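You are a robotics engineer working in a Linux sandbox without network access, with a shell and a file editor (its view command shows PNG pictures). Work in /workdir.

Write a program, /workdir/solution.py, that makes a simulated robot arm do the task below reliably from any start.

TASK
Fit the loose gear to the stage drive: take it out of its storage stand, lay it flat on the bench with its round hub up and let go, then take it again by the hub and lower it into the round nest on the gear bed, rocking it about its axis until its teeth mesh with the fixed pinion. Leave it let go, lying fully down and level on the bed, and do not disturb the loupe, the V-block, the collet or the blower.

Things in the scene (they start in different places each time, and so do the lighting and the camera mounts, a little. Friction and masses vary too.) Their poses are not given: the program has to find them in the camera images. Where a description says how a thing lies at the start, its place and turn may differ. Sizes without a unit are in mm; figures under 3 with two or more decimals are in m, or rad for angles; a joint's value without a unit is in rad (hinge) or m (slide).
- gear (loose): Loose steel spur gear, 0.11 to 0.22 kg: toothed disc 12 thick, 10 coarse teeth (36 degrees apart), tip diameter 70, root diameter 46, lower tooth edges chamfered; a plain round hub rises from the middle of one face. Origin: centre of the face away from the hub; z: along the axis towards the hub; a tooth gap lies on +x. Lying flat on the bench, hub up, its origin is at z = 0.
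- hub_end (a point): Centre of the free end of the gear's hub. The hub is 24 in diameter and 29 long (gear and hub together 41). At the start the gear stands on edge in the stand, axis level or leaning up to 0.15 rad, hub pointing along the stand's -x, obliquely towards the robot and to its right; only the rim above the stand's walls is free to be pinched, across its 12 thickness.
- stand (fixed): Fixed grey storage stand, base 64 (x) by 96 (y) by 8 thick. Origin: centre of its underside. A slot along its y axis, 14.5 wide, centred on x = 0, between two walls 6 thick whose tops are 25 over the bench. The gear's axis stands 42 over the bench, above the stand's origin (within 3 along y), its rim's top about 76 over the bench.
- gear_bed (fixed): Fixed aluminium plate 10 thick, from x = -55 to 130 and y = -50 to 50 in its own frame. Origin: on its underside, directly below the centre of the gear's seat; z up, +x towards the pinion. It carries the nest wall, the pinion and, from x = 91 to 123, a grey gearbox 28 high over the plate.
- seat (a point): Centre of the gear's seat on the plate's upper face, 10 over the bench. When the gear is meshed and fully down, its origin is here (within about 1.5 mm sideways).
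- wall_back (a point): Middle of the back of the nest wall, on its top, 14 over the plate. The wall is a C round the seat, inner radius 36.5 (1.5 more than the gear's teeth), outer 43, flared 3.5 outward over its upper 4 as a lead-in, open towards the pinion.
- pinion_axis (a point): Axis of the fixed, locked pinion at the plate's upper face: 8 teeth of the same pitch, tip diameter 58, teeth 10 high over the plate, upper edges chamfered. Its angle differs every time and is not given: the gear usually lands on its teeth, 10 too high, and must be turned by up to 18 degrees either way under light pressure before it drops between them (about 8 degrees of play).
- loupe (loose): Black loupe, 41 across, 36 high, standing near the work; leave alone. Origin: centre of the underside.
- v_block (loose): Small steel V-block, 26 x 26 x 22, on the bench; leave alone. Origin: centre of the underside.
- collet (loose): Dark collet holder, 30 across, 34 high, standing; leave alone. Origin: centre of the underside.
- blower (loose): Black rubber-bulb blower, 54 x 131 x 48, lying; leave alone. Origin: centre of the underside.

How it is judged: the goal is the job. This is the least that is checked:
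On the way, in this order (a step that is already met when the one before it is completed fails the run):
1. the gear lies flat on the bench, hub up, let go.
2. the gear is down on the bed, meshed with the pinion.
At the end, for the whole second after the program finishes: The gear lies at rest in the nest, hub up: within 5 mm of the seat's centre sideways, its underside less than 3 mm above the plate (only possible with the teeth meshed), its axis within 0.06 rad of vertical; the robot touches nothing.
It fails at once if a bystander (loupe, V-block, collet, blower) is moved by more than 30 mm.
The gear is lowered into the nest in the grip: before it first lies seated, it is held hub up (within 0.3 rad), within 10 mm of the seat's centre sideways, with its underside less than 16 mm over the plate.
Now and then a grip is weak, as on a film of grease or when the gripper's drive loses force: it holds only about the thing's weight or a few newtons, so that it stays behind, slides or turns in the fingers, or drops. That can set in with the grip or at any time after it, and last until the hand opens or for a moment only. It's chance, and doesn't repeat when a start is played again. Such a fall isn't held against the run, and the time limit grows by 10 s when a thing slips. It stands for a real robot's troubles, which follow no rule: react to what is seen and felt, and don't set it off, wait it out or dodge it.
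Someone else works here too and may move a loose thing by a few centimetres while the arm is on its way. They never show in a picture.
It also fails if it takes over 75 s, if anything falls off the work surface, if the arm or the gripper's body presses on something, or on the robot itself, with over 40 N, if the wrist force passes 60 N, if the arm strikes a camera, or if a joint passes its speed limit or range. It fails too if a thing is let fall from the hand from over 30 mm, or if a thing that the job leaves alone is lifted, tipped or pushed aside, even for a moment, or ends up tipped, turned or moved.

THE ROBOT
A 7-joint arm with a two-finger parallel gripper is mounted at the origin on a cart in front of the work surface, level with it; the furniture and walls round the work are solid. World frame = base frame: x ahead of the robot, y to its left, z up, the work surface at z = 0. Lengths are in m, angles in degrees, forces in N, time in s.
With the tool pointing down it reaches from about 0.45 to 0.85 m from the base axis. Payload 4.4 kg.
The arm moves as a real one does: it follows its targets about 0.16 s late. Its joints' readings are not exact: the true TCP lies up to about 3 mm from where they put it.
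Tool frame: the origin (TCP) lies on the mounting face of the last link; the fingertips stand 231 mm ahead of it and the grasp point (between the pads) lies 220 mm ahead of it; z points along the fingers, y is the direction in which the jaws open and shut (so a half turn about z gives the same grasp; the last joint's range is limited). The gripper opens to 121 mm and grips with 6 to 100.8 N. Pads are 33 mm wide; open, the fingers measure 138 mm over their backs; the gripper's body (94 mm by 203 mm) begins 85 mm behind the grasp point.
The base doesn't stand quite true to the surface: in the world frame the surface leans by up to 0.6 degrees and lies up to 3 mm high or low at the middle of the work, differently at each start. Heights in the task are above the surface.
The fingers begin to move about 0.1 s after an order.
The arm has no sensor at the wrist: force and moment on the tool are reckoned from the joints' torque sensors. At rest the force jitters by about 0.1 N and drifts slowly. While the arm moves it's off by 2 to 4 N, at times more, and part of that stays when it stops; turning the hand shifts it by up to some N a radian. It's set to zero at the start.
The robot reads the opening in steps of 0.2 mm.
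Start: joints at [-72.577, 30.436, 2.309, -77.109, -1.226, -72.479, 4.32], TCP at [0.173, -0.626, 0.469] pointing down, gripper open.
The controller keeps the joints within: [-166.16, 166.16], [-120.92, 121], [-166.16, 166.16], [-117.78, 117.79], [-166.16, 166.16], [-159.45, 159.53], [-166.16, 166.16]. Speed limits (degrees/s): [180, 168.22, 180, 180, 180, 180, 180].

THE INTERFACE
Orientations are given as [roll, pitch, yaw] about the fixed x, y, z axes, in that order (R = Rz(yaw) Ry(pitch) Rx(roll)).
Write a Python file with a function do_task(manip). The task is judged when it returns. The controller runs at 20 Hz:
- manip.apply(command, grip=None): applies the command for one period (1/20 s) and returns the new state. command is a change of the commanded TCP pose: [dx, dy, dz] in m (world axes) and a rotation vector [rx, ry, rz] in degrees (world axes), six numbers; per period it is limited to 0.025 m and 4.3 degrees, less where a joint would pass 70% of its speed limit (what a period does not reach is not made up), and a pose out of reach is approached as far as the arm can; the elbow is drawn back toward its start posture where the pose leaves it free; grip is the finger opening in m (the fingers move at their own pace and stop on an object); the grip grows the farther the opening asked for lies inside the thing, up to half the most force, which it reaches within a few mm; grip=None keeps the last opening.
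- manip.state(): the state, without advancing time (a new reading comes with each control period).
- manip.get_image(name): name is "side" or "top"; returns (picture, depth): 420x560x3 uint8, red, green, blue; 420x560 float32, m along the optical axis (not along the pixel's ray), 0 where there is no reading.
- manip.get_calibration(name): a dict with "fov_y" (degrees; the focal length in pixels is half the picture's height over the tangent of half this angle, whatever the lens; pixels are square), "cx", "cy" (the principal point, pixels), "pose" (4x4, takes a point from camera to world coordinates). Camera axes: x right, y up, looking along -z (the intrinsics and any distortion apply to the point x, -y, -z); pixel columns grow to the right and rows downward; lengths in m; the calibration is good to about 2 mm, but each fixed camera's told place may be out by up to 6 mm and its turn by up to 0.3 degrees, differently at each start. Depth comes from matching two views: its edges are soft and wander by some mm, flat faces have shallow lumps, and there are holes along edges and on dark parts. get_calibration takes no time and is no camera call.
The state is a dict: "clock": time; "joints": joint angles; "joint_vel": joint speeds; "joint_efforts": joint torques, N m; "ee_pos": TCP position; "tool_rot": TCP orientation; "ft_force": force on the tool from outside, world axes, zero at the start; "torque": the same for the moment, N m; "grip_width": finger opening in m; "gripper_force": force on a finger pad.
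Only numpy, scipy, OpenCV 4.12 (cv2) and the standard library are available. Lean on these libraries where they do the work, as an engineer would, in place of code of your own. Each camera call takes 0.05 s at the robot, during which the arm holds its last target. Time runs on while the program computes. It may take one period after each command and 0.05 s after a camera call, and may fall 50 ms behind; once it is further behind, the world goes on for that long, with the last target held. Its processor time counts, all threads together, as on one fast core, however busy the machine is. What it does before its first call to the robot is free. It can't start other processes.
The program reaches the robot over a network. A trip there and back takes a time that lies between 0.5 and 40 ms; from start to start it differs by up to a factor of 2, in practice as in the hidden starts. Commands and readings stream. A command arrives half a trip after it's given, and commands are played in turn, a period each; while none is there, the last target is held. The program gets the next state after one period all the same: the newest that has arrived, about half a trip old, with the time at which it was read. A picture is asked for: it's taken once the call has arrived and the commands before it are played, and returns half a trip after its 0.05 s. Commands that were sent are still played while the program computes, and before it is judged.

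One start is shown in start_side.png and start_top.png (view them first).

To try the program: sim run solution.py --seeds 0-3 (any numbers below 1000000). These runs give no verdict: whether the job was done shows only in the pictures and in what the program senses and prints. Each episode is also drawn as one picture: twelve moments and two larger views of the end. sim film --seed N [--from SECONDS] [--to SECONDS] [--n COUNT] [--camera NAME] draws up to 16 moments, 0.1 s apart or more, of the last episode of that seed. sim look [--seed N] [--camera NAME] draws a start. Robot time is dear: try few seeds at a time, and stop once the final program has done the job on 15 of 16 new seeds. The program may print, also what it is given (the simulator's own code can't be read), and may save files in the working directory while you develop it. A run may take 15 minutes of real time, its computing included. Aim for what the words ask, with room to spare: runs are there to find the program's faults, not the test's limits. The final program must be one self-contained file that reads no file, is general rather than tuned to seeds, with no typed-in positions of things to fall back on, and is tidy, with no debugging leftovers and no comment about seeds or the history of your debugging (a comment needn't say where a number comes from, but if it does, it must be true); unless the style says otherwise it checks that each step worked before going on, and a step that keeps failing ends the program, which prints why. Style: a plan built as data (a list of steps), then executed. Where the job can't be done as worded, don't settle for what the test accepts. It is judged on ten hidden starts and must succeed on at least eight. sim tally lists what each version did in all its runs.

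View /workdir/start_side.png

View /workdir/start_top.png

```bash
cd /workdir; ls -la; sim --help; sim run --help; sim look --help; sim film --help; nproc; python3 -c "import numpy,scipy,cv2;print(numpy.__version__,scipy.__version__,cv2.__version__)"; python3 -c "import matplotlib"
```

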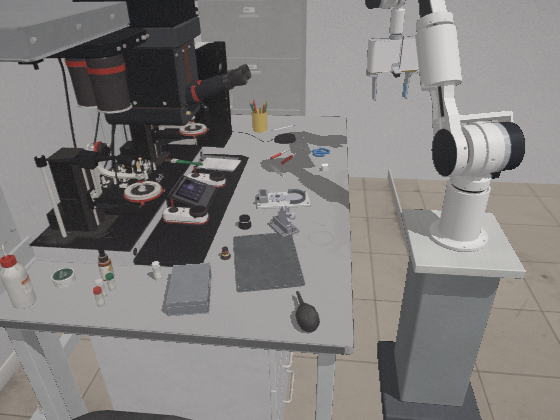

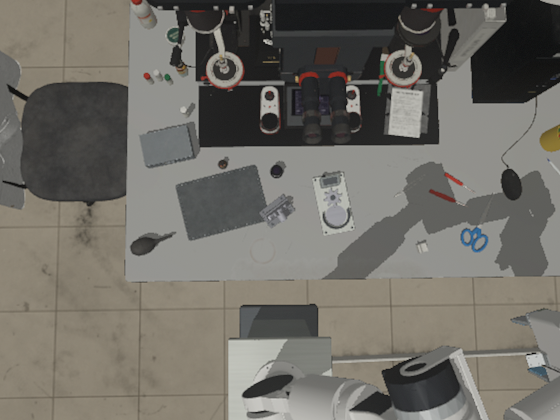

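```text
total 620
drwxr-xr-x  3 agent agent   4096 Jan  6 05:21 .
drwxr-xr-x 23 root  root    4096 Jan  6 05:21 ..
drwxr-xr-x  2 agent agent   4096 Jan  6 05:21 pics
-rw-r--r--  1 agent agent 351567 Jan  1  1970 start_side.png
-rw-r--r--  1 agent agent 266585 Jan  1  1970 start_top.png
usage: sim [-h] {run,look,film,tally} ...

positional arguments:
  {run,look,film,tally}

options:
  -h, --help            show this help message and exit
usage: sim run [-h] [--seeds SEEDS] [--film] program

positional arguments:
  program

options:
  -h, --help     show this help message and exit
  --seeds SEEDS
  --film
usage: sim look [-h] [--seed SEED] [--camera CAMERA]

options:
  -h, --help       show this help message and exit
  --seed SEED
  --camera CAMERA
usage: sim film [-h] [--seed SEED] [--from START] [--to STOP] [--n N]
                [--camera CAMERA]

options:
  -h, --help       show this help message and exit
  --seed SEED
  --from START
  --to STOP
  --n N
  --camera CAMERA
4
2.3.5 1.16.1 4.12.0
Traceback (most recent call last):
  File "<string>", line 1, in <module>
    import matplotlib
ModuleNotFoundError: No module named 'matplotlib'
```

```bash
cd /workdir; mkdir -p data; cat > grab.py <<'E'
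import numpy as np, pickle, time, os
def do_task(m):
    d={'state':m.state()}
    for n in('top','side'):
        d[n]=[m.get_image(n) for _ in range(6)]
        d[n+'_cal']=m.get_calibration(n)
    print(d['state'],d['top_cal'],d['side_cal'],m.state()['clock'])
    k=len(os.listdir('/workdir/data'))
    pickle.dump(d,open('/workdir/data/g%d_%d.pkl'%(k,os.getpid()),'wb'))
E
sim run grab.py --seeds 0-3; ls data pics; sim tally
```

```text
seed 0: ran (2.15 s)
  peaks (forces smoothed over 0.04 s; joint_speed as a share of its limit): {'wrist_N': 0.03, 'joint_speed': 0.0}
  printed:
    {'clock': 0.0, 'joints': array([-72.57648732,  30.43603239,   2.31296907, -77.14796925,
            -1.21879693, -72.47990787,   4.32026549]), 'joint_vel': array([-0.20555811, -0.0891962 , -0.16003109, -0.00407901,  0.10224344,
            0.31401127,  0.02595871]), 'joint_efforts': array([-1.26468929e-01, -4.97062801e+01, -2.11407788e+00,  1.67756613e+01,
           -1.03733816e+00, -1.21355721e-03,  2.28368480e-02]), 'ee_pos': array([ 0.17326695, -0.62630241,  0.46920725]), 'tool_rot': array([-1.79993557e+02,  4.03268779e-02, -7.45344740e+01]), 'ft_force': array([0., 0., 0.]), 'torque': array([-0.00168961, -0.0010929 , -0.00254144]), 'gripper_force': 0.0, 'grip_width': 0.121072} {'fov_y': 50.718864407271745, 'cx': 279.93035647230454, 'cy': 210.07244452675187, 'pose': array([[ 0.0026692 ,  0.9954969 , -0.0947565 ,  0.42712525],
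           [-0.99998922,  0.00229723, -0.0040344 ,  0.00675245],
           [-0.00379856,  0.09476625,  0.9954923 ,  1.36932702],
           [ 0.        ,  0.        ,  0.        ,  1.        ]])} {'fov_y': 50.82515262451346, 'cx': 278.6119396931022, 'cy': 210.47908292749955, 'pose': array([[-0.993723  ,  0.04528708, -0.10229215,  0.38764922],
           [-0.11121163, -0.49887902,  0.85950666,  1.19970829],
           [-0.01210686,  0.86548761,  0.50078401,  0.76818157],
           [ 0.        ,  0.        ,  0.        ,  1.        ]])} 0.8417
seed 1: ran (2.18 s)
  peaks (forces smoothed over 0.04 s; joint_speed as a share of its limit): {'wrist_N': 0.03, 'joint_speed': 0.0}
  printed:
    {'clock': 0.0, 'joints': array([-72.57713503,  30.43612629,   2.31249086, -77.14800853,
            -1.21912205, -72.47945875,   4.32004043]), 'joint_vel': array([-0.1705567 , -0.01352197,  0.22307423,  0.17964529,  0.1333716 ,
            0.15331314,  0.10674681]), 'joint_efforts': array([ 3.45863143e-01, -4.98207613e+01, -1.92994774e+00,  1.67730425e+01,
           -9.74972488e-01, -3.26567160e-03,  2.26000516e-02]), 'ee_pos': array([ 0.17325563, -0.62630634,  0.46920664]), 'tool_rot': array([-1.79994080e+02,  3.99803925e-02, -7.45352105e+01]), 'ft_force': array([0., 0., 0.]), 'torque': array([ 0.00250792, -0.00573801,  0.00169765]), 'gripper_force': 0.0, 'grip_width': 0.121072} {'fov_y': 50.718864407271745, 'cx': 279.93035647230454, 'cy': 210.07244452675187, 'pose': array([[-0.01922687,  0.99788298, -0.06212802,  0.43794558],
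           [-0.99979746, -0.01881977,  0.00713127,  0.00442939],
           [ 0.00594694,  0.06225255,  0.99804271,  1.36283792],
           [ 0.        ,  0.        ,  0.        ,  1.        ]])} {'fov_y': 50.82515262451346, 'cx': 278.6119396931022, 'cy': 210.47908292749955, 'pose': array([[-0.99537879,  0.05030832, -0.08179328,  0.41157935],
           [-0.09601386, -0.50765084,  0.85619622,  1.20938585],
           [ 0.00155137,  0.86009284,  0.51013517,  0.78227536],
           [ 0.        ,  0.        ,  0.        ,  1.        ]])} 0.875
seed 2: ran (2.08 s)
  peaks (forces smoothed over 0.04 s; joint_speed as a share of its limit): {'wrist_N': 0.03, 'joint_speed': 0.0}
  printed:
    {'clock': 0.0, 'joints': array([-72.57605041,  30.47459059,   2.31293988, -77.14793117,
            -1.21878792, -72.47955518,   4.32012297]), 'joint_vel': array([ 0.12715307,  0.06981727,  0.12275662, -0.16911136,  0.09811951,
            0.07626337,  0.04669909]), 'joint_efforts': array([-2.37925285e-01, -4.61959225e+01, -2.18205800e+00,  1.67749270e+01,
           -1.03995926e+00,  4.83594116e-04, -3.98507321e-03]), 'ee_pos': array([ 0.17330853, -0.62641897,  0.46877042]), 'tool_rot': array([-1.79994851e+02,  7.84730257e-02, -7.45339246e+01]), 'ft_force': array([0., 0., 0.]), 'torque': array([ 0.00063161,  0.00329516, -0.00179467]), 'gripper_force': 0.0, 'grip_width': 0.121072} {'fov_y': 50.718864407271745, 'cx': 279.93035647230454, 'cy': 210.07244452675187, 'pose': array([[-0.02933498,  0.99517436, -0.09363465,  0.41048974],
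           [-0.99949111, -0.03037785, -0.00973143, -0.01348899],
           [-0.01252889,  0.09330153,  0.99555906,  1.39008014],
           [ 0.        ,  0.        ,  0.        ,  1.        ]])} {'fov_y': 50.82515262451346, 'cx': 278.6119396931022, 'cy': 210.47908292749955, 'pose': array([[-0.99372153,  0.0356009 , -0.10606646,  0.40880536],
           [-0.10920133, -0.51489819,  0.85026756,  1.19848768],
           [-0.02434314,  0.85651178,  0.51555309,  0.7845863 ],
           [ 0.        ,  0.        ,  0.        ,  1.        ]])} 0.775
seed 3: ran (2.1 s)
  peaks (forces smoothed over 0.04 s; joint_speed as a share of its limit): {'wrist_N': 0.03, 'joint_speed': 0.0}
  printed:
    {'clock': 0.0, 'joints': array([-72.57571832,  30.4748379 ,   2.31309339, -77.11032233,
            -1.2182293 , -72.47943447,   4.32015252]), 'joint_vel': array([ 0.0037343 ,  0.11524871, -0.02401403, -0.06353374, -0.02103616,
           -0.13392372,  0.02088272]), 'joint_efforts': array([-4.70652627e-01, -4.64520863e+01, -2.31858756e+00,  1.81483195e+01,
           -1.06498226e+00, -8.89960027e-03,  2.73692597e-02]), 'ee_pos': array([ 0.1733679 , -0.62658378,  0.46901741]), 'tool_rot': array([-1.79991650e+02,  4.11310801e-02, -7.45344250e+01]), 'ft_force': array([0., 0., 0.]), 'torque': array([-0.00166913, -0.00232039, -0.00354829]), 'gripper_force': 0.0, 'grip_width': 0.121072} {'fov_y': 50.718864407271745, 'cx': 279.93035647230454, 'cy': 210.07244452675187, 'pose': array([[-0.01243994,  0.99604718, -0.08795034,  0.41444685],
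           [-0.9999013 , -0.01296583, -0.00541067, -0.0082522 ],
           [-0.00652963,  0.08787435,  0.99611017,  1.3822962 ],
           [ 0.        ,  0.        ,  0.        ,  1.        ]])} {'fov_y': 50.82515262451346, 'cx': 278.6119396931022, 'cy': 210.47908292749955, 'pose': array([[-0.98948052,  0.08545549, -0.11672899,  0.37945702],
           [-0.14404464, -0.50726861,  0.84966447,  1.19922198],
           [ 0.01339554,  0.85754062,  0.51424181,  0.77329639],
           [ 0.        ,  0.        ,  0.        ,  1.        ]])} 0.7917
4 run
data:
g0_866.pkl
g1_867.pkl
g2_865.pkl
g3_868.pkl

pics:
version 1, grab.py: 4 runs, on seeds 0-3; peak wrist force 0 N, highest fall 0 mm, largest shift of a thing to be left alone 0 mm
The program as it stands hasn't run.
```

```bash
cd /workdir; cat > v.py <<'E'
import numpy as np,cv2,pickle,glob
def cloud(dep,cal):
    f=210/np.tan(np.radians(cal['fov_y']/2)); v,u=np.mgrid[:420,:560]
    P=np.stack([(u-cal['cx'])/f*dep,-(v-cal['cy'])/f*dep,-dep],-1)
    return P@cal['pose'][:3,:3].T+cal['pose'][:3,3]
def proj(p,cal):
    f=210/np.tan(np.radians(cal['fov_y']/2)); q=(np.array(p)-cal['pose'][:3,3])@cal['pose'][:3,:3]
    return np.stack([cal['cx']+f*q[...,0]/-q[...,2],cal['cy']-f*q[...,1]/-q[...,2]],-1)
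def avg(L):
    D=np.array([x[1] for x in L]);n=(D>0).sum(0)
    return np.mean([x[0] for x in L],0).astype(np.uint8),D.sum(0)/np.maximum(n,1)
if __name__=='__main__':
  for n in('top','side'):
    rows=[]
    for fn in sorted(glob.glob('data/g*')):
        d=pickle.load(open(fn,'rb'));cal=d[n+'_cal']
        im,dep=avg(d[n]);P=cloud(dep,cal)
        u,v=proj([.56,-.03,0],cal).astype(int)
        s=(slice(v-45,v+45),slice(u-90,u+90)) if n=='top' else (slice(v-45,v+45),slice(u-90,u+90))
        h=cv2.applyColorMap(np.clip((P[...,2]+.01)/.09*255,0,255).astype(np.uint8),cv2.COLORMAP_TURBO);h[dep==0]=0
        rows.append(cv2.resize(np.hstack([im[s][...,::-1],h[s]]),None,fx=5,fy=5,interpolation=cv2.INTER_NEAREST))
        D=np.array([x[1] for x in d[n]]);print(n,np.median(D[:,s[0],s[1]].std(0)),np.median(np.array([x[0] for x in d[n]]).std(0)))
    cv2.imwrite(n+'.png',np.vstack(rows))
E
python3 v.py
```

View /workdir/top.png

View /workdir/side.png

```text
top 0.0025683169 0.4714045207910317
top 0.0026603113 0.4714045207910317
top 0.0025431341 0.4714045207910317
top 0.0026390483 0.4714045207910317
side 0.0034834265 1.1547005383792515
side 0.0036616428 1.1055415967851334
side 0.0035228715 1.2133516482134197
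side 0.0034855702 1.2583057392117916
```

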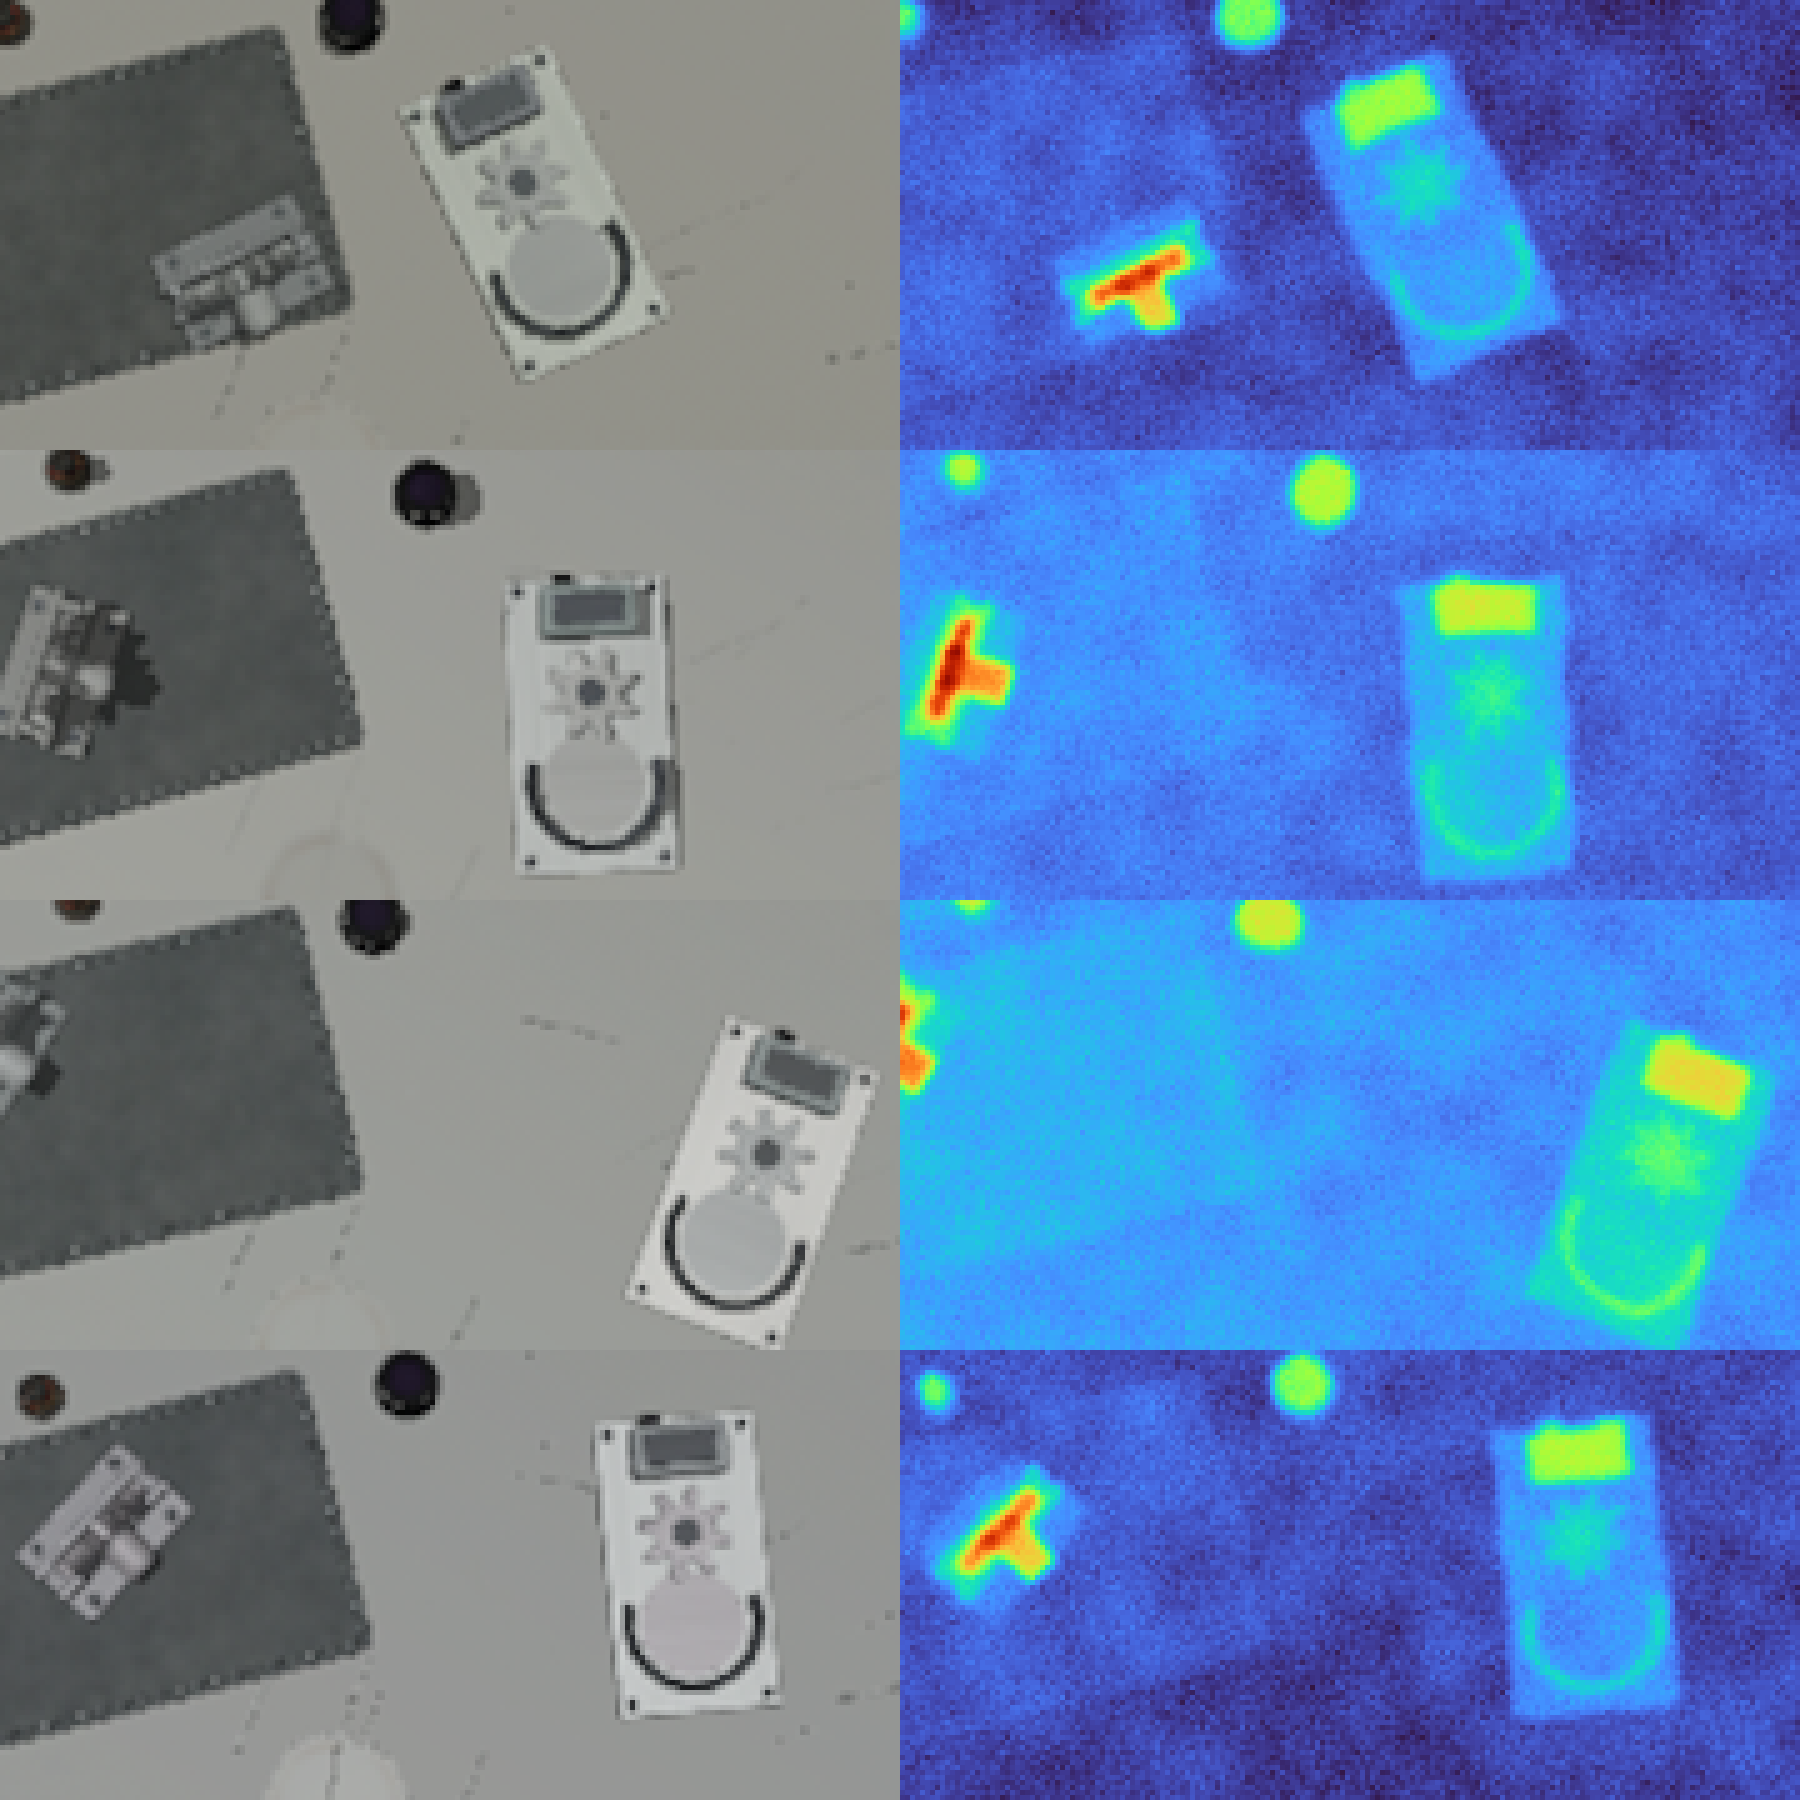

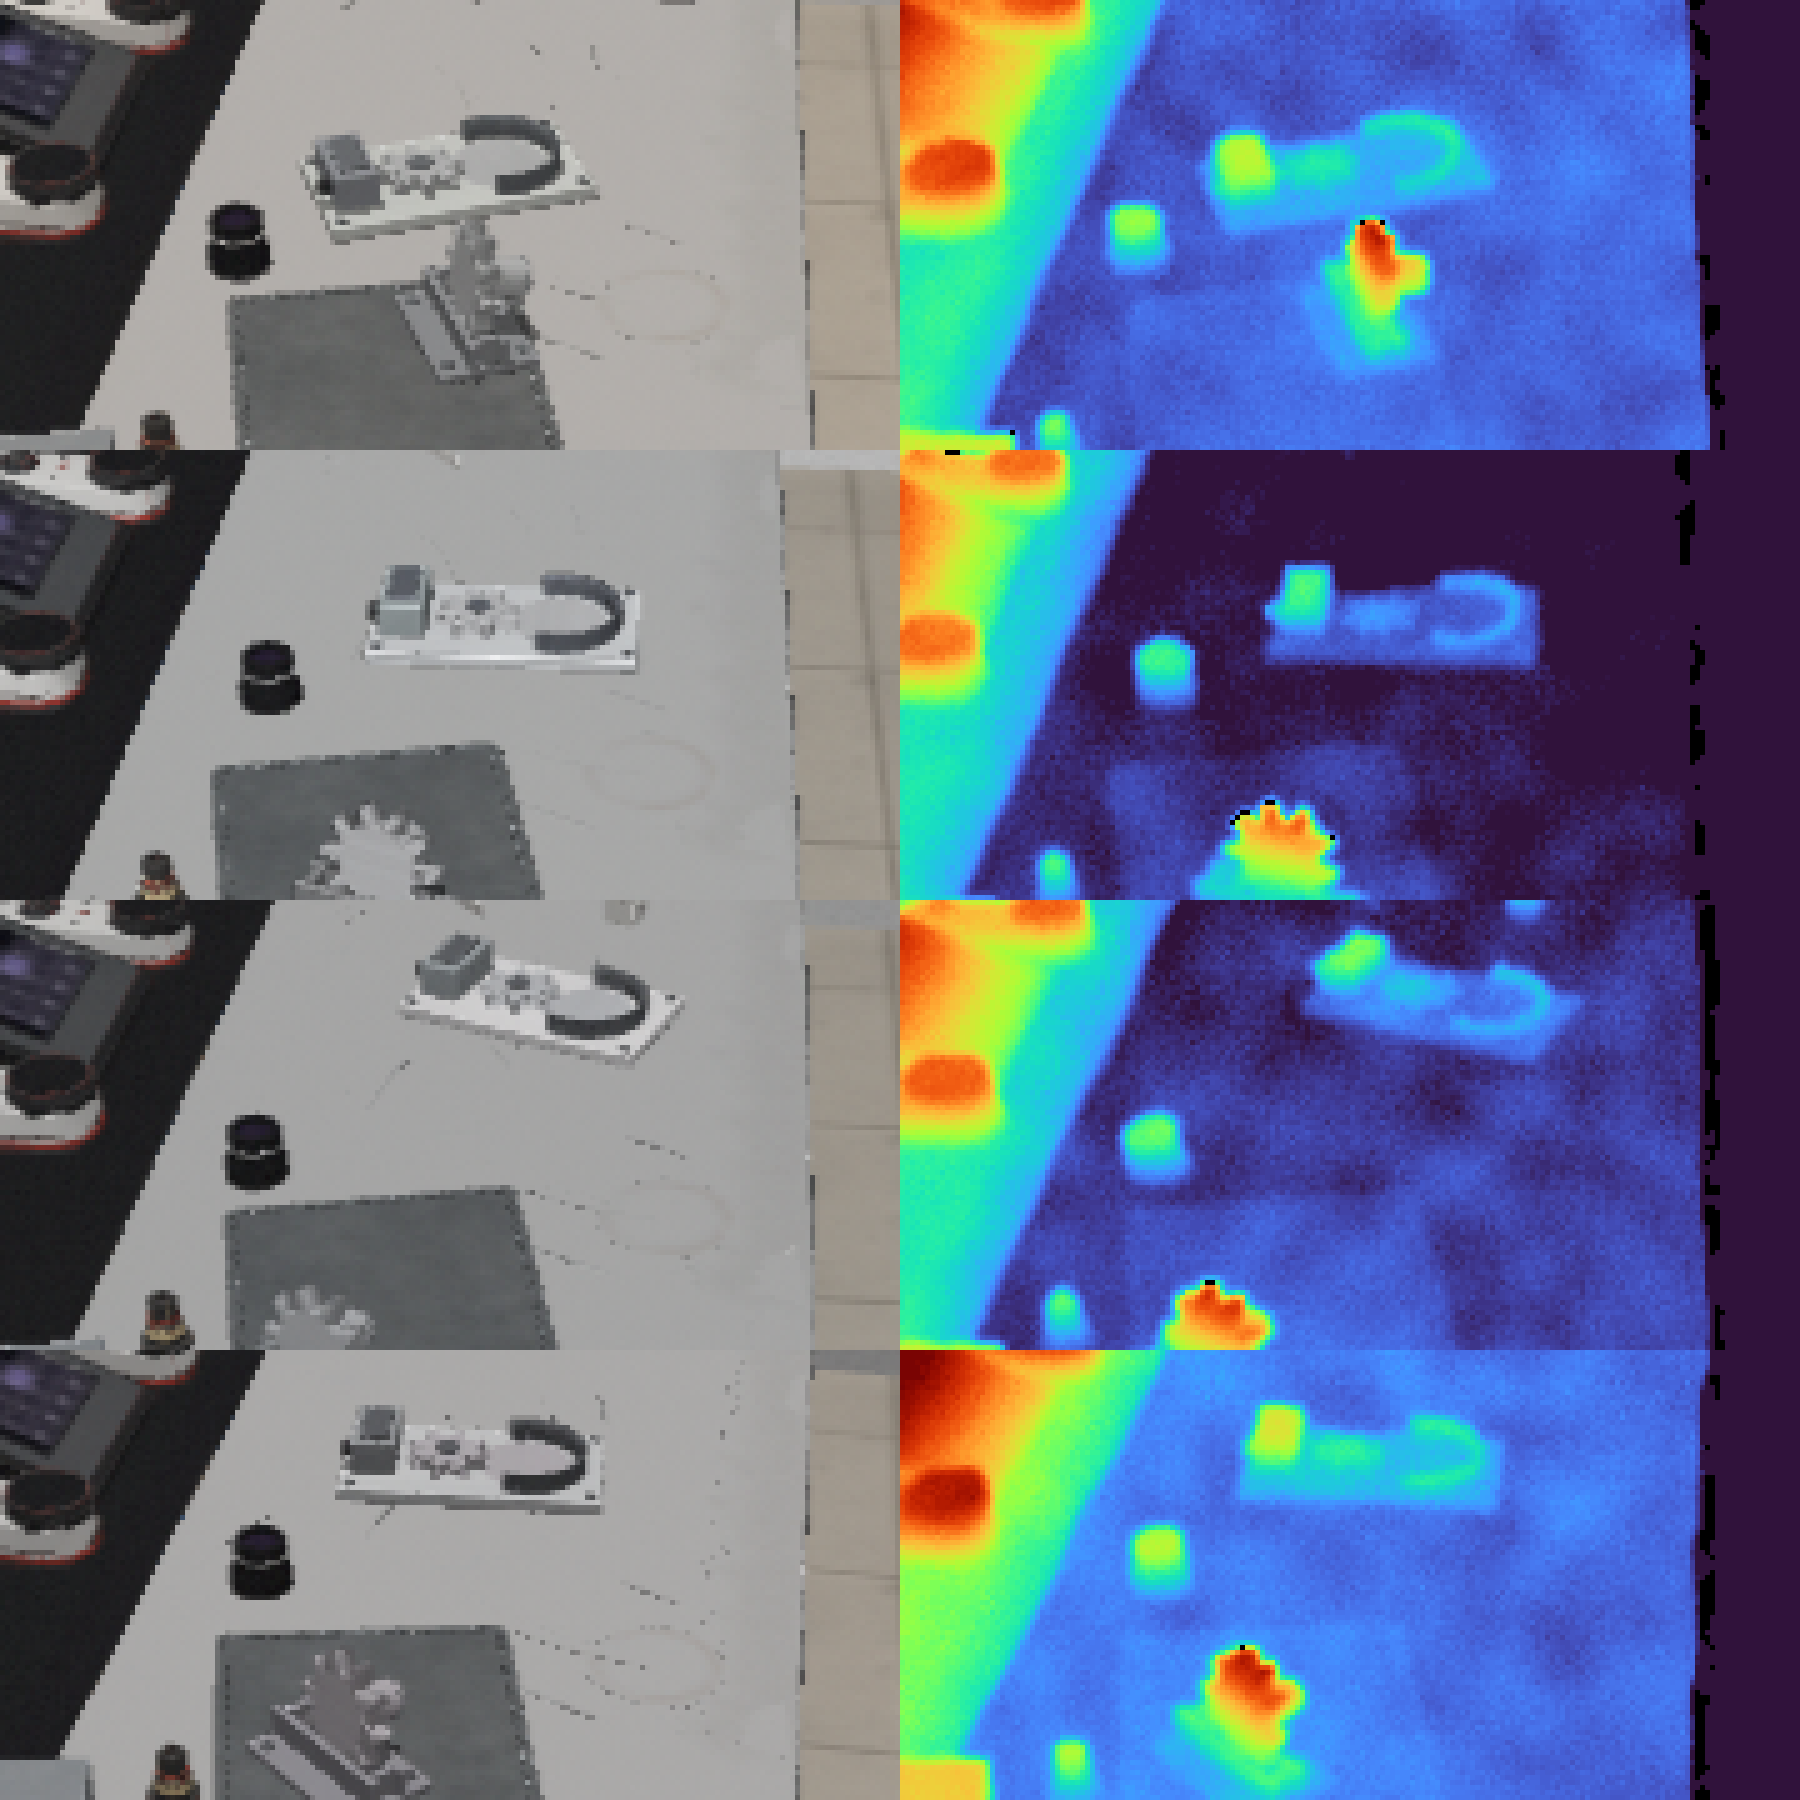

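```bash
cd /workdir; sed -i '/print(/d' grab.py; sim run grab.py --seeds 4-11 | grep -c ran; cat > v2.py <<'E'
from v import *
rows=[]
for fn in sorted(glob.glob('data/g*'),key=lambda s:int(s[6:].split('_')[0])):
    d=pickle.load(open(fn,'rb'));cal=d['top_cal']
    im,dep=avg(d['top'])
    X,Y=np.meshgrid(np.arange(.85,.3,-.0015),np.arange(.45,-.45,-.0015),indexing='ij')
    uv=proj(np.stack([X,Y,0*X],-1),cal).astype(np.float32)
    o=cv2.remap(im[...,::-1],uv[...,0],uv[...,1],cv2.INTER_LINEAR)
    for x in np.arange(.4,.85,.1): o[int((.85-x)/.0015),::4]=(0,0,255)
    for y in np.arange(-.4,.45,.1): o[::4,int((.45-y)/.0015)]=(0,0,255)
    rows.append(o)
cv2.imwrite('a.png',np.vstack([np.hstack(rows[i:i+3]) for i in range(0,12,3)]))
H=np.full((400,600),-.05)
for n in('top','side'):
    im,dep=avg(d[n]);P=cloud(dep,d[n+'_cal'])[dep>0]
    i=((1.2-P[:,0])/.003).astype(int);j=((.9-P[:,1])/.003).astype(int);k=(i>=0)&(i<400)&(j>=0)&(j<600)
    np.maximum.at(H,(i[k],j[k]),P[k,2])
o=cv2.applyColorMap(np.clip((H+.05)/.7*255,0,255).astype(np.uint8),cv2.COLORMAP_TURBO)
o=cv2.resize(o,None,fx=3,fy=3,interpolation=0)
for x in np.arange(0.1,1.2,.1): o[int((1.2-x)/.001),::4]=255;cv2.putText(o,'%.1f'%x,(0,int((1.2-x)/.001)),0,.6,(255,255,255))
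for y in np.arange(-.8,.9,.1): o[::4,int((.9-y)/.001)]=255;cv2.putText(o,'%.1f'%y,(int((.9-y)/.001),20),0,.6,(255,255,255))
cv2.imwrite('b.png',o)
for x in np.arange(.6,.95,.025): print(round(x,3),[ '%.2f'%H[int((1.2-x)/.003):int((1.2-x)/.003)+8,j:j+17].max() for j in range(130,480,17)])
E
python3 v2.py
```

View /workdir/a.png

View /workdir/b.png

```text
8
0.6 ['-0.00', '-0.00', '-0.00', '-0.00', '0.00', '0.00', '0.00', '0.00', '0.00', '0.00', '-0.00', '0.00', '0.01', '0.04', '0.04', '0.00', '0.00', '0.00', '0.00', '0.01', '0.01']
0.625 ['-0.00', '-0.00', '-0.00', '0.00', '0.00', '-0.00', '-0.00', '0.00', '0.00', '-0.00', '-0.00', '0.00', '0.00', '0.00', '0.00', '-0.00', '0.00', '0.00', '0.00', '0.01', '0.00']
0.65 ['-0.00', '-0.00', '-0.00', '0.00', '0.00', '-0.00', '-0.00', '0.00', '0.00', '-0.00', '-0.00', '0.00', '-0.00', '-0.00', '0.00', '-0.00', '0.00', '0.00', '0.00', '0.00', '0.01']
0.675 ['-0.00', '-0.00', '-0.00', '-0.00', '-0.00', '0.00', '0.00', '0.00', '-0.00', '0.02', '0.45', '0.48', '0.48', '0.44', '-0.00', '0.00', '-0.00', '-0.00', '0.00', '0.00', '0.01']
0.7 ['-0.00', '0.04', '0.04', '0.03', '0.03', '0.03', '-0.00', '0.00', '0.00', '0.02', '0.46', '0.48', '0.48', '0.46', '0.43', '0.42', '0.00', '0.00', '0.00', '0.00', '0.00']
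0.725 ['-0.00', '0.04', '0.04', '0.04', '0.04', '0.00', '-0.00', '-0.00', '-0.00', '-0.00', '0.44', '0.47', '0.47', '0.45', '0.44', '0.43', '0.43', '0.39', '0.00', '0.00', '0.00']
0.75 ['-0.00', '0.04', '0.04', '0.04', '0.04', '0.01', '0.00', '-0.00', '-0.00', '-0.00', '0.42', '0.46', '0.46', '0.44', '0.43', '0.42', '0.00', '0.42', '0.00', '0.39', '0.37']
0.775 ['-0.00', '0.04', '0.04', '0.04', '0.04', '0.02', '0.02', '0.02', '0.02', '0.02', '0.43', '0.45', '0.45', '0.43', '0.37', '0.41', '0.40', '0.40', '0.33', '0.39', '0.38']
0.8 ['-0.00', '0.04', '0.04', '0.04', '0.04', '0.02', '0.02', '0.02', '0.02', '0.06', '0.42', '0.44', '0.44', '0.42', '0.41', '0.41', '0.40', '0.33', '0.03', '0.03', '0.36']
0.825 ['-0.00', '0.01', '0.03', '0.04', '0.04', '0.02', '0.02', '0.02', '0.05', '0.59', '0.60', '0.60', '0.60', '0.60', '0.60', '0.34', '0.39', '0.03', '0.37', '0.37', '0.36']
0.85 ['-0.00', '-0.00', '-0.00', '0.00', '0.01', '0.02', '0.02', '0.02', '0.05', '0.68', '0.68', '0.68', '0.68', '0.68', '0.68', '0.58', '0.38', '0.03', '0.36', '0.29', '0.35']
0.875 ['-0.00', '-0.00', '-0.00', '0.01', '0.05', '0.02', '0.02', '0.02', '0.04', '0.64', '0.54', '0.31', '0.31', '0.49', '0.64', '0.60', '0.59', '0.36', '0.36', '0.35', '0.34']
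0.9 ['-0.01', '-0.00', '-0.00', '0.01', '0.34', '0.59', '0.59', '0.59', '0.59', '0.63', '0.54', '0.31', '0.14', '0.27', '0.59', '0.59', '0.59', '0.60', '0.60', '0.34', '0.33']
0.925 ['-0.00', '-0.01', '-0.00', '-0.00', '0.59', '0.59', '0.59', '0.59', '0.59', '0.63', '0.54', '0.17', '0.07', '0.07', '0.57', '0.56', '0.56', '0.57', '0.56', '0.58', '0.52']
```

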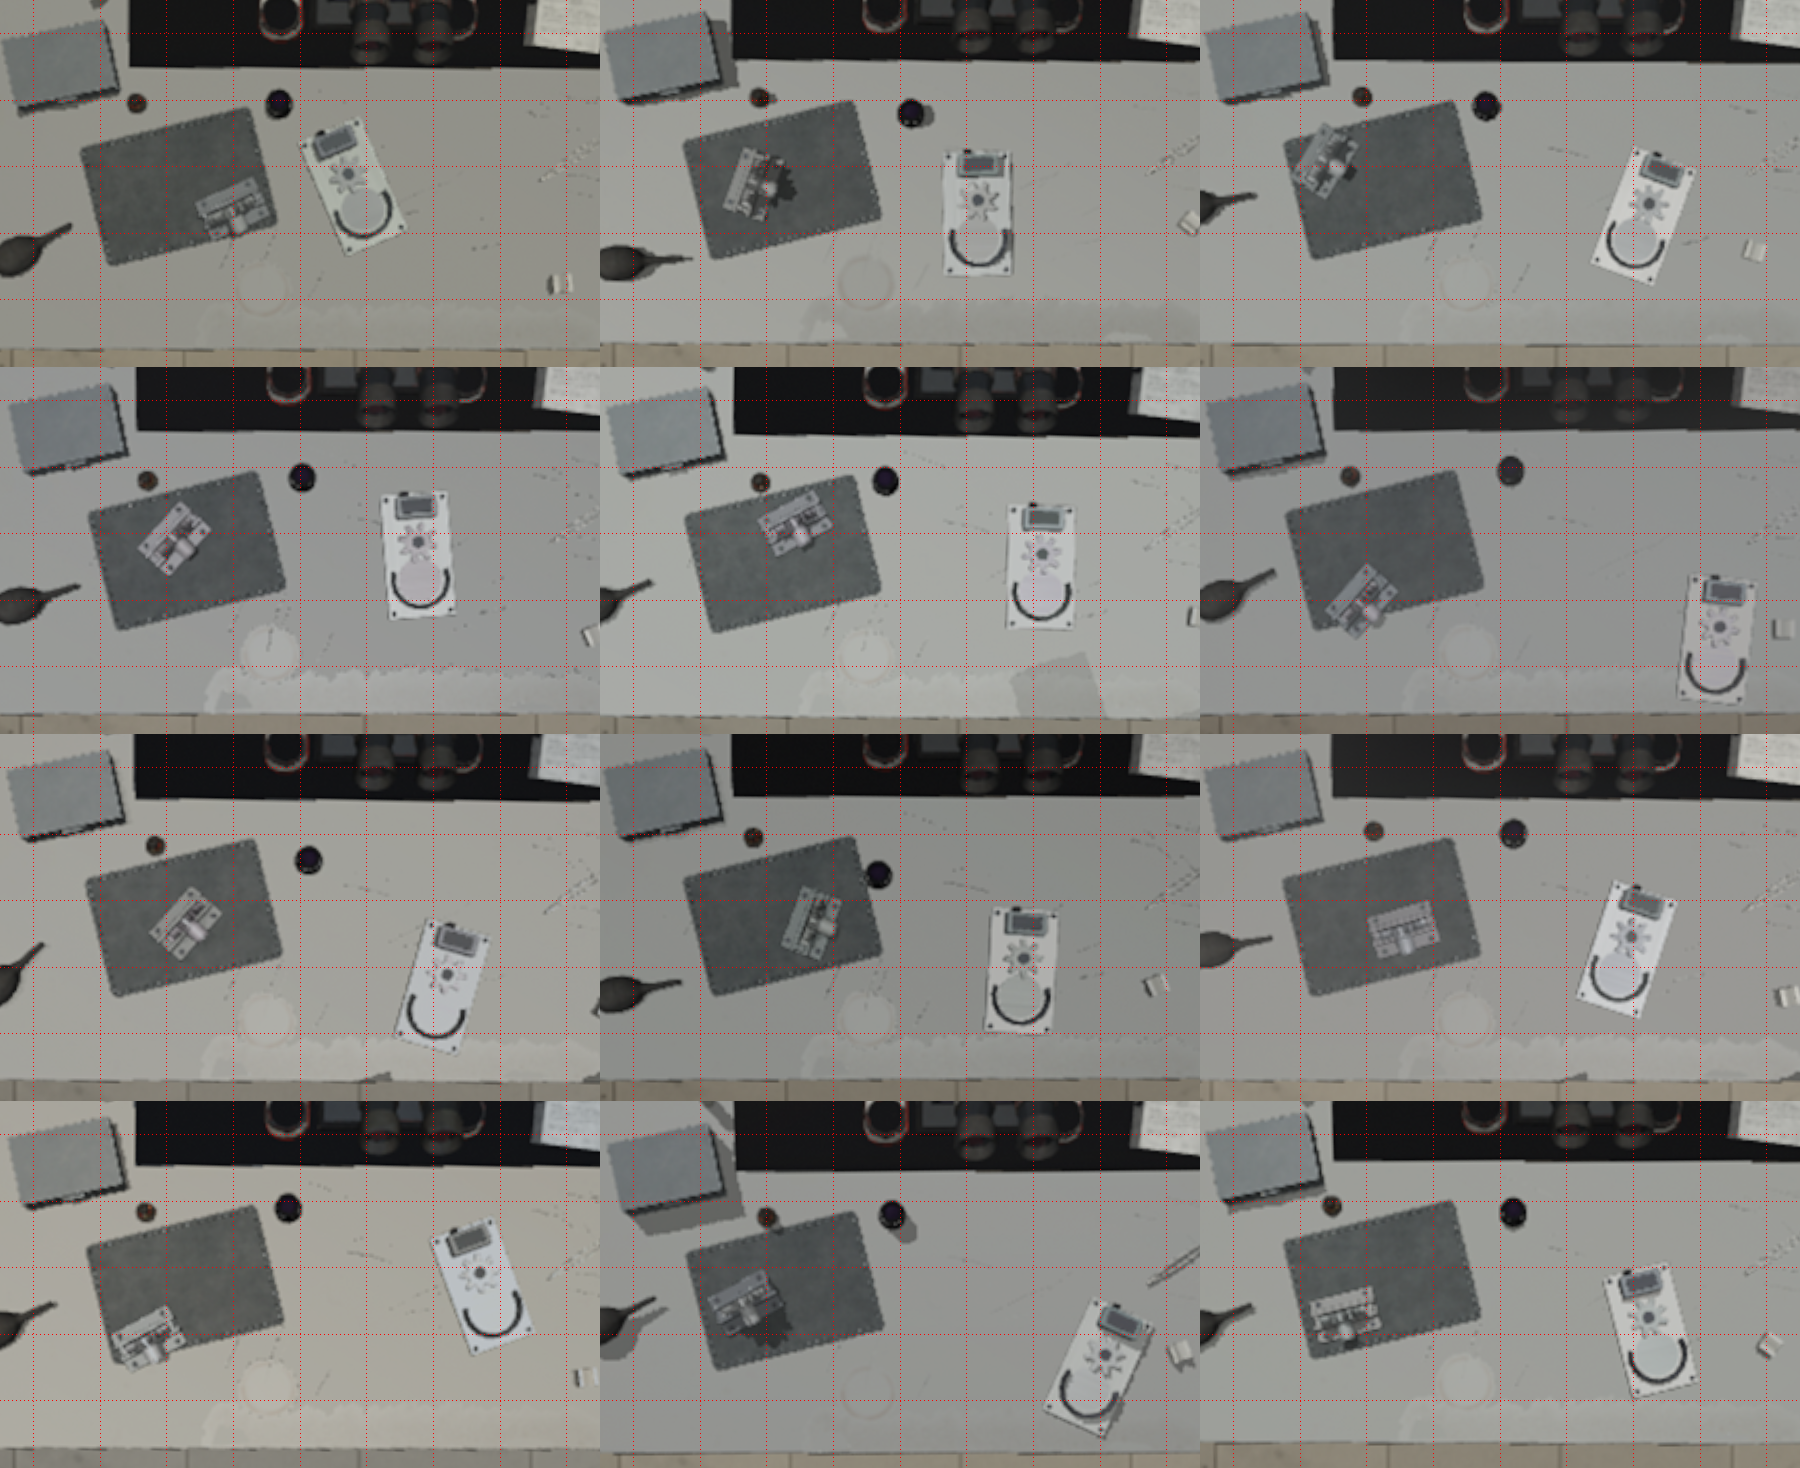

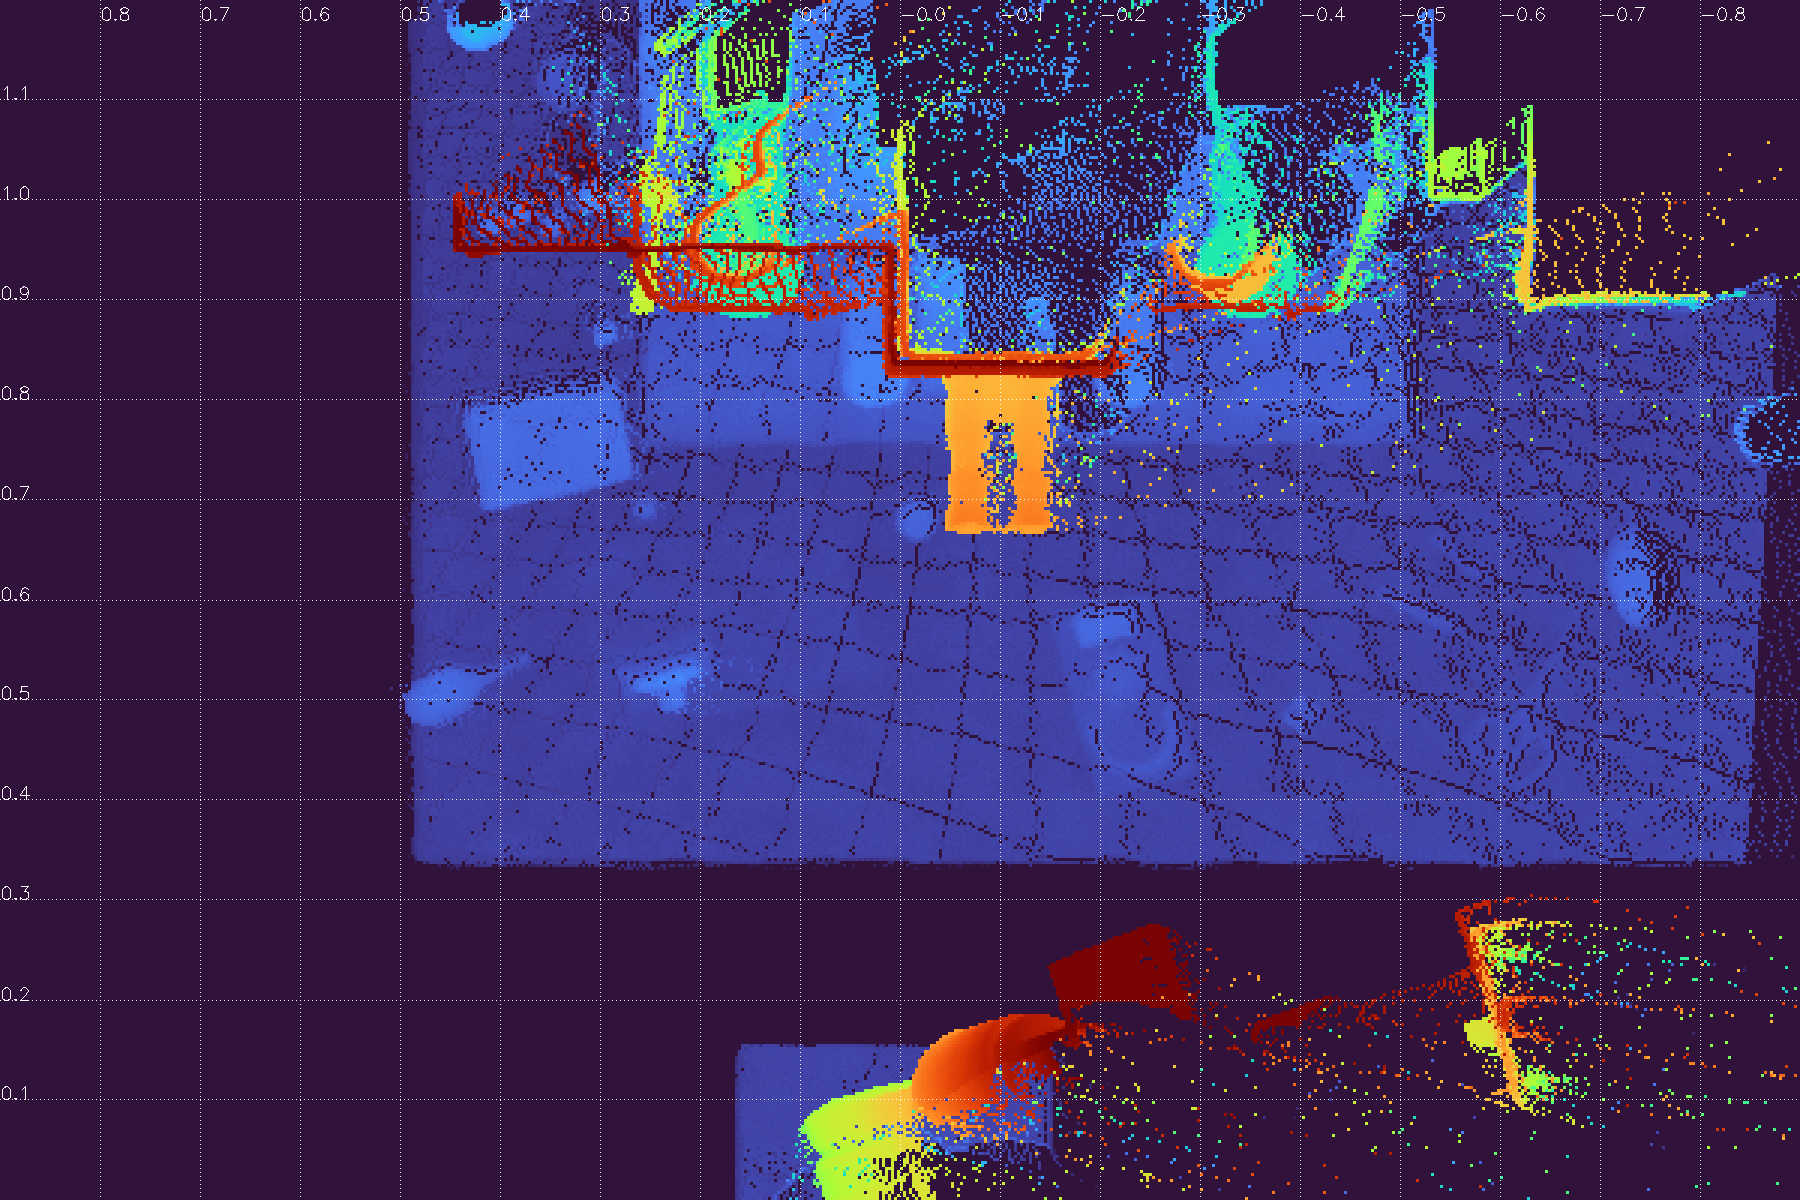

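```bash
cd /workdir; mkdir -p logs; cat > exp1.py <<'E'
import numpy as np, pickle
from scipy.spatial.transform import Rotation as Ro
def do_task(m):
    log=[];imgs=[]
    s=m.state();P=s['ee_pos'].copy();R=Ro.from_euler('xyz',s['tool_rot'],degrees=True)
    def step(d,r,g=None):
        nonlocal P,R
        s=m.apply(np.r_[d,np.degrees(r)],g);P=P+d;R=Ro.from_rotvec(r)*R
        log.append((s,P,R.as_matrix()));return s
    def go(gp,Rt,T,g=None):
        p0=P+R.apply([0,0,.22]);R0=R;rv=(Rt*R.inv()).as_rotvec();n=int(T*20)
        for i in range(1,n+1):
            u=i/n;u=u*u*(3-2*u);Ri=Ro.from_rotvec(rv*u)*R0
            step(p0+(np.array(gp)-p0)*u-Ri.apply([0,0,.22])-P,(Ri*R.inv()).as_rotvec(),g)
        for i in range(10):s=step(np.zeros(3),np.zeros(3))
        print(s['clock'],s['joints'].round(1),((s['ee_pos']-P)*1e3).round(2),np.degrees((Ro.from_euler('xyz',s['tool_rot'],degrees=True)*R.inv()).as_rotvec()).round(2),s['ft_force'].round(1),s['torque'].round(2),s['grip_width'])
        imgs.append((s,m.get_image('top'),m.get_image('side')))
    def ori(yaw,tilt): return Ro.from_euler('z',yaw,degrees=True)*Ro.from_euler('y',-tilt,degrees=True)*Ro.from_euler('x',180,degrees=True)
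    go([.48,-.3,.2],ori(-30,0),2.5)
    go([.52,.1,.16],ori(40,0),2.5,.04)
    go([.55,.15,.16],ori(40,30),1.5)
    go([.50,.0,.16],ori(90,-50),3)
    go([.50,.0,.16],ori(90,0),2,0.0)
    go([.48,.0,.03],ori(90,0),1.5)
    f0=log[-1][0]['ft_force']
    for i in range(120):
        s=step(np.array([0,0,-.0003]),np.zeros(3))
        if i>25:print(i,round(P[2]*1e3-231,2),round(s['ee_pos'][2]*1e3-231,2),(s['ft_force']-f0).round(1),s['torque'].round(2))
        if s['ft_force'][2]-f0[2]>10:break
    for i in range(10):
        s=step(np.zeros(3),np.zeros(3));print(i,round(P[2]*1e3-231,2),round(s['ee_pos'][2]*1e3-231,2),(s['ft_force']-f0).round(1),s['torque'].round(2))
    go([.48,.0,.1],ori(90,0),1.)
    pickle.dump((log,imgs,m.get_calibration('top'),m.get_calibration('side')),open('logs/exp1.pkl','wb'))
E
sim run exp1.py --seeds 1; ls pics
```

```text
seed 1: ran (23.62 s)
  peaks (forces smoothed over 0.04 s; joint_speed as a share of its limit): {'wrist_N': 21.66, 'joint_speed': 0.38}
  printed:
    2.9917 [-34.   23.1   8.1 -96.6  -3.7 -60.4   5.3] [-0.23 -0.56  0.35] [-0.05 -0.04 -0.04] [ 1.2  5.9 -1.3] [0.24 0.03 0.42] 0.121072
    6.15 [   5.3   21.5   12.8 -106.1   -5.9  -52.9  -19.2] [ 0.12 -0.53  0.36] [ 0.02 -0.07 -0.03] [-1.6  9.4  0.8] [ 0.3  -0.03  0.77] 0.040043999999999996
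    8.3 [  10.9   17.8   -3.6 -117.5   43.2  -24.7  -68.9] [ 0.05 -0.15  0.53] [ 0.03 -0.06  0.01] [-1.2  7.5  3.9] [-0.5   0.3   0.63] 0.040043999999999996
    11.95 [  47.    43.6  -22.8 -103.3  -31.1  -64.7  -42.5] [-0.07  0.14  0.14] [0.02 0.   0.04] [-3.6 10.3 -6.1] [1.91 0.42 0.35] 0.040043999999999996
    14.6 [   9.    22.    -6.2 -106.3    3.   -51.8  -88.6] [-0.1   0.24  0.6 ] [ 0.04 -0.05  0.05] [-4.8 11.8 -1. ] [0.26 0.15 0.66] 0.000376
    16.7583 [   9.2   32.2   -6.4 -115.4    6.4  -32.7  -91.6] [ 0.1  -0.14  0.62] [ 0.05 -0.05  0.  ] [-5.9  9.7  0.9] [0.35 0.13 0.71] 0.000376
    26 10.9 12.22 [0.3 0.5 0.4] [0.4  0.12 0.69]
    27 10.6 11.92 [0.2 0.3 0.3] [0.39 0.12 0.7 ]
    28 10.3 11.62 [0.  0.5 0.6] [0.42 0.12 0.71]
    29 10.0 11.32 [0.  0.4 0.6] [0.41 0.12 0.72]
    30 9.7 11.02 [-0.4  0.3  0.5] [0.4  0.13 0.74]
    31 9.4 10.72 [-0.4  0.5  0.5] [0.41 0.12 0.75]
    32 9.1 10.42 [-0.3  0.3  0.3] [0.4  0.14 0.73]
    33 8.8 10.12 [-0.1  0.5  0.3] [0.39 0.12 0.72]
    34 8.5 9.82 [0.1 0.3 0.4] [0.4  0.12 0.7 ]
    35 8.2 9.52 [0.2 0.2 0.4] [0.39 0.11 0.7 ]
    36 7.9 9.22 [ 0.4 -0.   0.2] [0.37 0.12 0.68]
    37 7.6 8.92 [ 0.4  0.2 -0. ] [0.36 0.12 0.68]
    38 7.3 8.62 [ 0.4 -0.1  0.3] [0.37 0.12 0.66]
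    39 7.0 8.32 [ 0.4 -0.4  0.2] [0.37 0.11 0.66]
    40 6.7 8.02 [ 0.6 -0.7  0.3] [0.38 0.11 0.64]
    41 6.4 7.72 [ 0.5 -0.8  0.3] [0.36 0.11 0.64]
    42 6.1 7.42 [ 0.5 -0.9  0.1] [0.34 0.12 0.64]
    43 5.8 7.12 [ 0.5 -1.   0.1] [0.33 0.11 0.63]
    44 5.5 6.82 [ 0.4 -1.   0.2] [0.35 0.12 0.65]
    45 5.2 6.52 [ 0.5 -0.9  0.4] [0.37 0.1  0.65]
    46 4.9 6.22 [ 0.8 -1.1  0.3] [0.37 0.1  0.62]
    47 4.6 5.92 [ 1.1 -0.9  0.2] [0.35 0.1  0.6 ]
    48 4.3 5.62 [ 1.3 -0.8  0.1] [0.34 0.09 0.58]
    49 4.0 5.32 [ 1.3 -1.1 -0.1] [0.31 0.1  0.57]
    50 3.7 5.02 [ 1.3 -1.3  0.1] [0.33 0.1  0.57]
    51 3.4 4.72 [ 1.2 -1.3  0.1] [0.32 0.1  0.58]
    52 3.1 4.42 [ 1.2 -1.4 -0. ] [0.32 0.1  0.58]
    53 2.8 4.12 [ 1.1 -1.3 -0. ] [0.33 0.11 0.59]
    54 2.5 3.82 [ 0.9 -1.2  0.1] [0.33 0.11 0.61]
    55 2.2 3.52 [ 0.7 -1.4 -0. ] [0.32 0.12 0.61]
    56 1.9 3.22 [ 0.6 -1.4 -0.3] [0.3  0.12 0.63]
    57 1.6 2.92 [ 0.6 -1.7 -0.2] [0.3  0.12 0.63]
    58 1.3 2.62 [ 0.6 -1.8 -0.6] [0.26 0.13 0.61]
    59 1.0 2.32 [ 0.8 -1.7 -0.3] [0.29 0.12 0.61]
    60 0.7 2.02 [ 0.7 -1.7 -0.3] [0.28 0.12 0.61]
    61 0.4 1.72 [ 0.7 -1.7 -0.5] [0.28 0.13 0.6 ]
    62 0.1 1.42 [ 0.3 -1.8 -0.5] [0.27 0.13 0.63]
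    63 -0.2 1.12 [ 0.6 -1.7 -0.8] [0.26 0.13 0.62]
    64 -0.5 0.95 [-1.   0.3 16. ] [0.7  0.64 0.62]
    0 -0.5 0.96 [-1.   0.1 15.5] [0.67 0.59 0.62]
    1 -0.5 0.95 [-1.9  0.3 18.3] [0.71 0.8  0.63]
    2 -0.5 0.94 [-2.2  0.5 20.8] [0.77 0.9  0.62]
    3 -0.5 0.94 [-2.6  0.5 20.6] [0.74 0.97 0.62]
    4 -0.5 0.94 [-2.6  0.4 20.5] [0.75 1.   0.61]
    5 -0.5 0.94 [-2.6  0.4 20.5] [0.73 1.02 0.62]
    6 -0.5 0.94 [-2.6  0.4 20.5] [0.73 1.03 0.62]
    7 -0.5 0.94 [-2.7  0.3 20.5] [0.73 1.04 0.62]
    8 -0.5 0.94 [-2.7  0.4 20.5] [0.73 1.04 0.62]
    9 -0.5 0.94 [-2.7  0.3 20.6] [0.74 1.04 0.61]
    22.1583 [  10.7   25.8   -8.3 -112.2    5.4  -42.4  -90.7] [-0.01 -0.2  -0.15] [ 0.03  0.05 -0.01] [-4.4 10.7  0.2] [0.33 0.11 0.61] 0.000376
seed 1 drawn, picture: /workdir/pics/film_13_1.png
1 run
film_13_1.png
```

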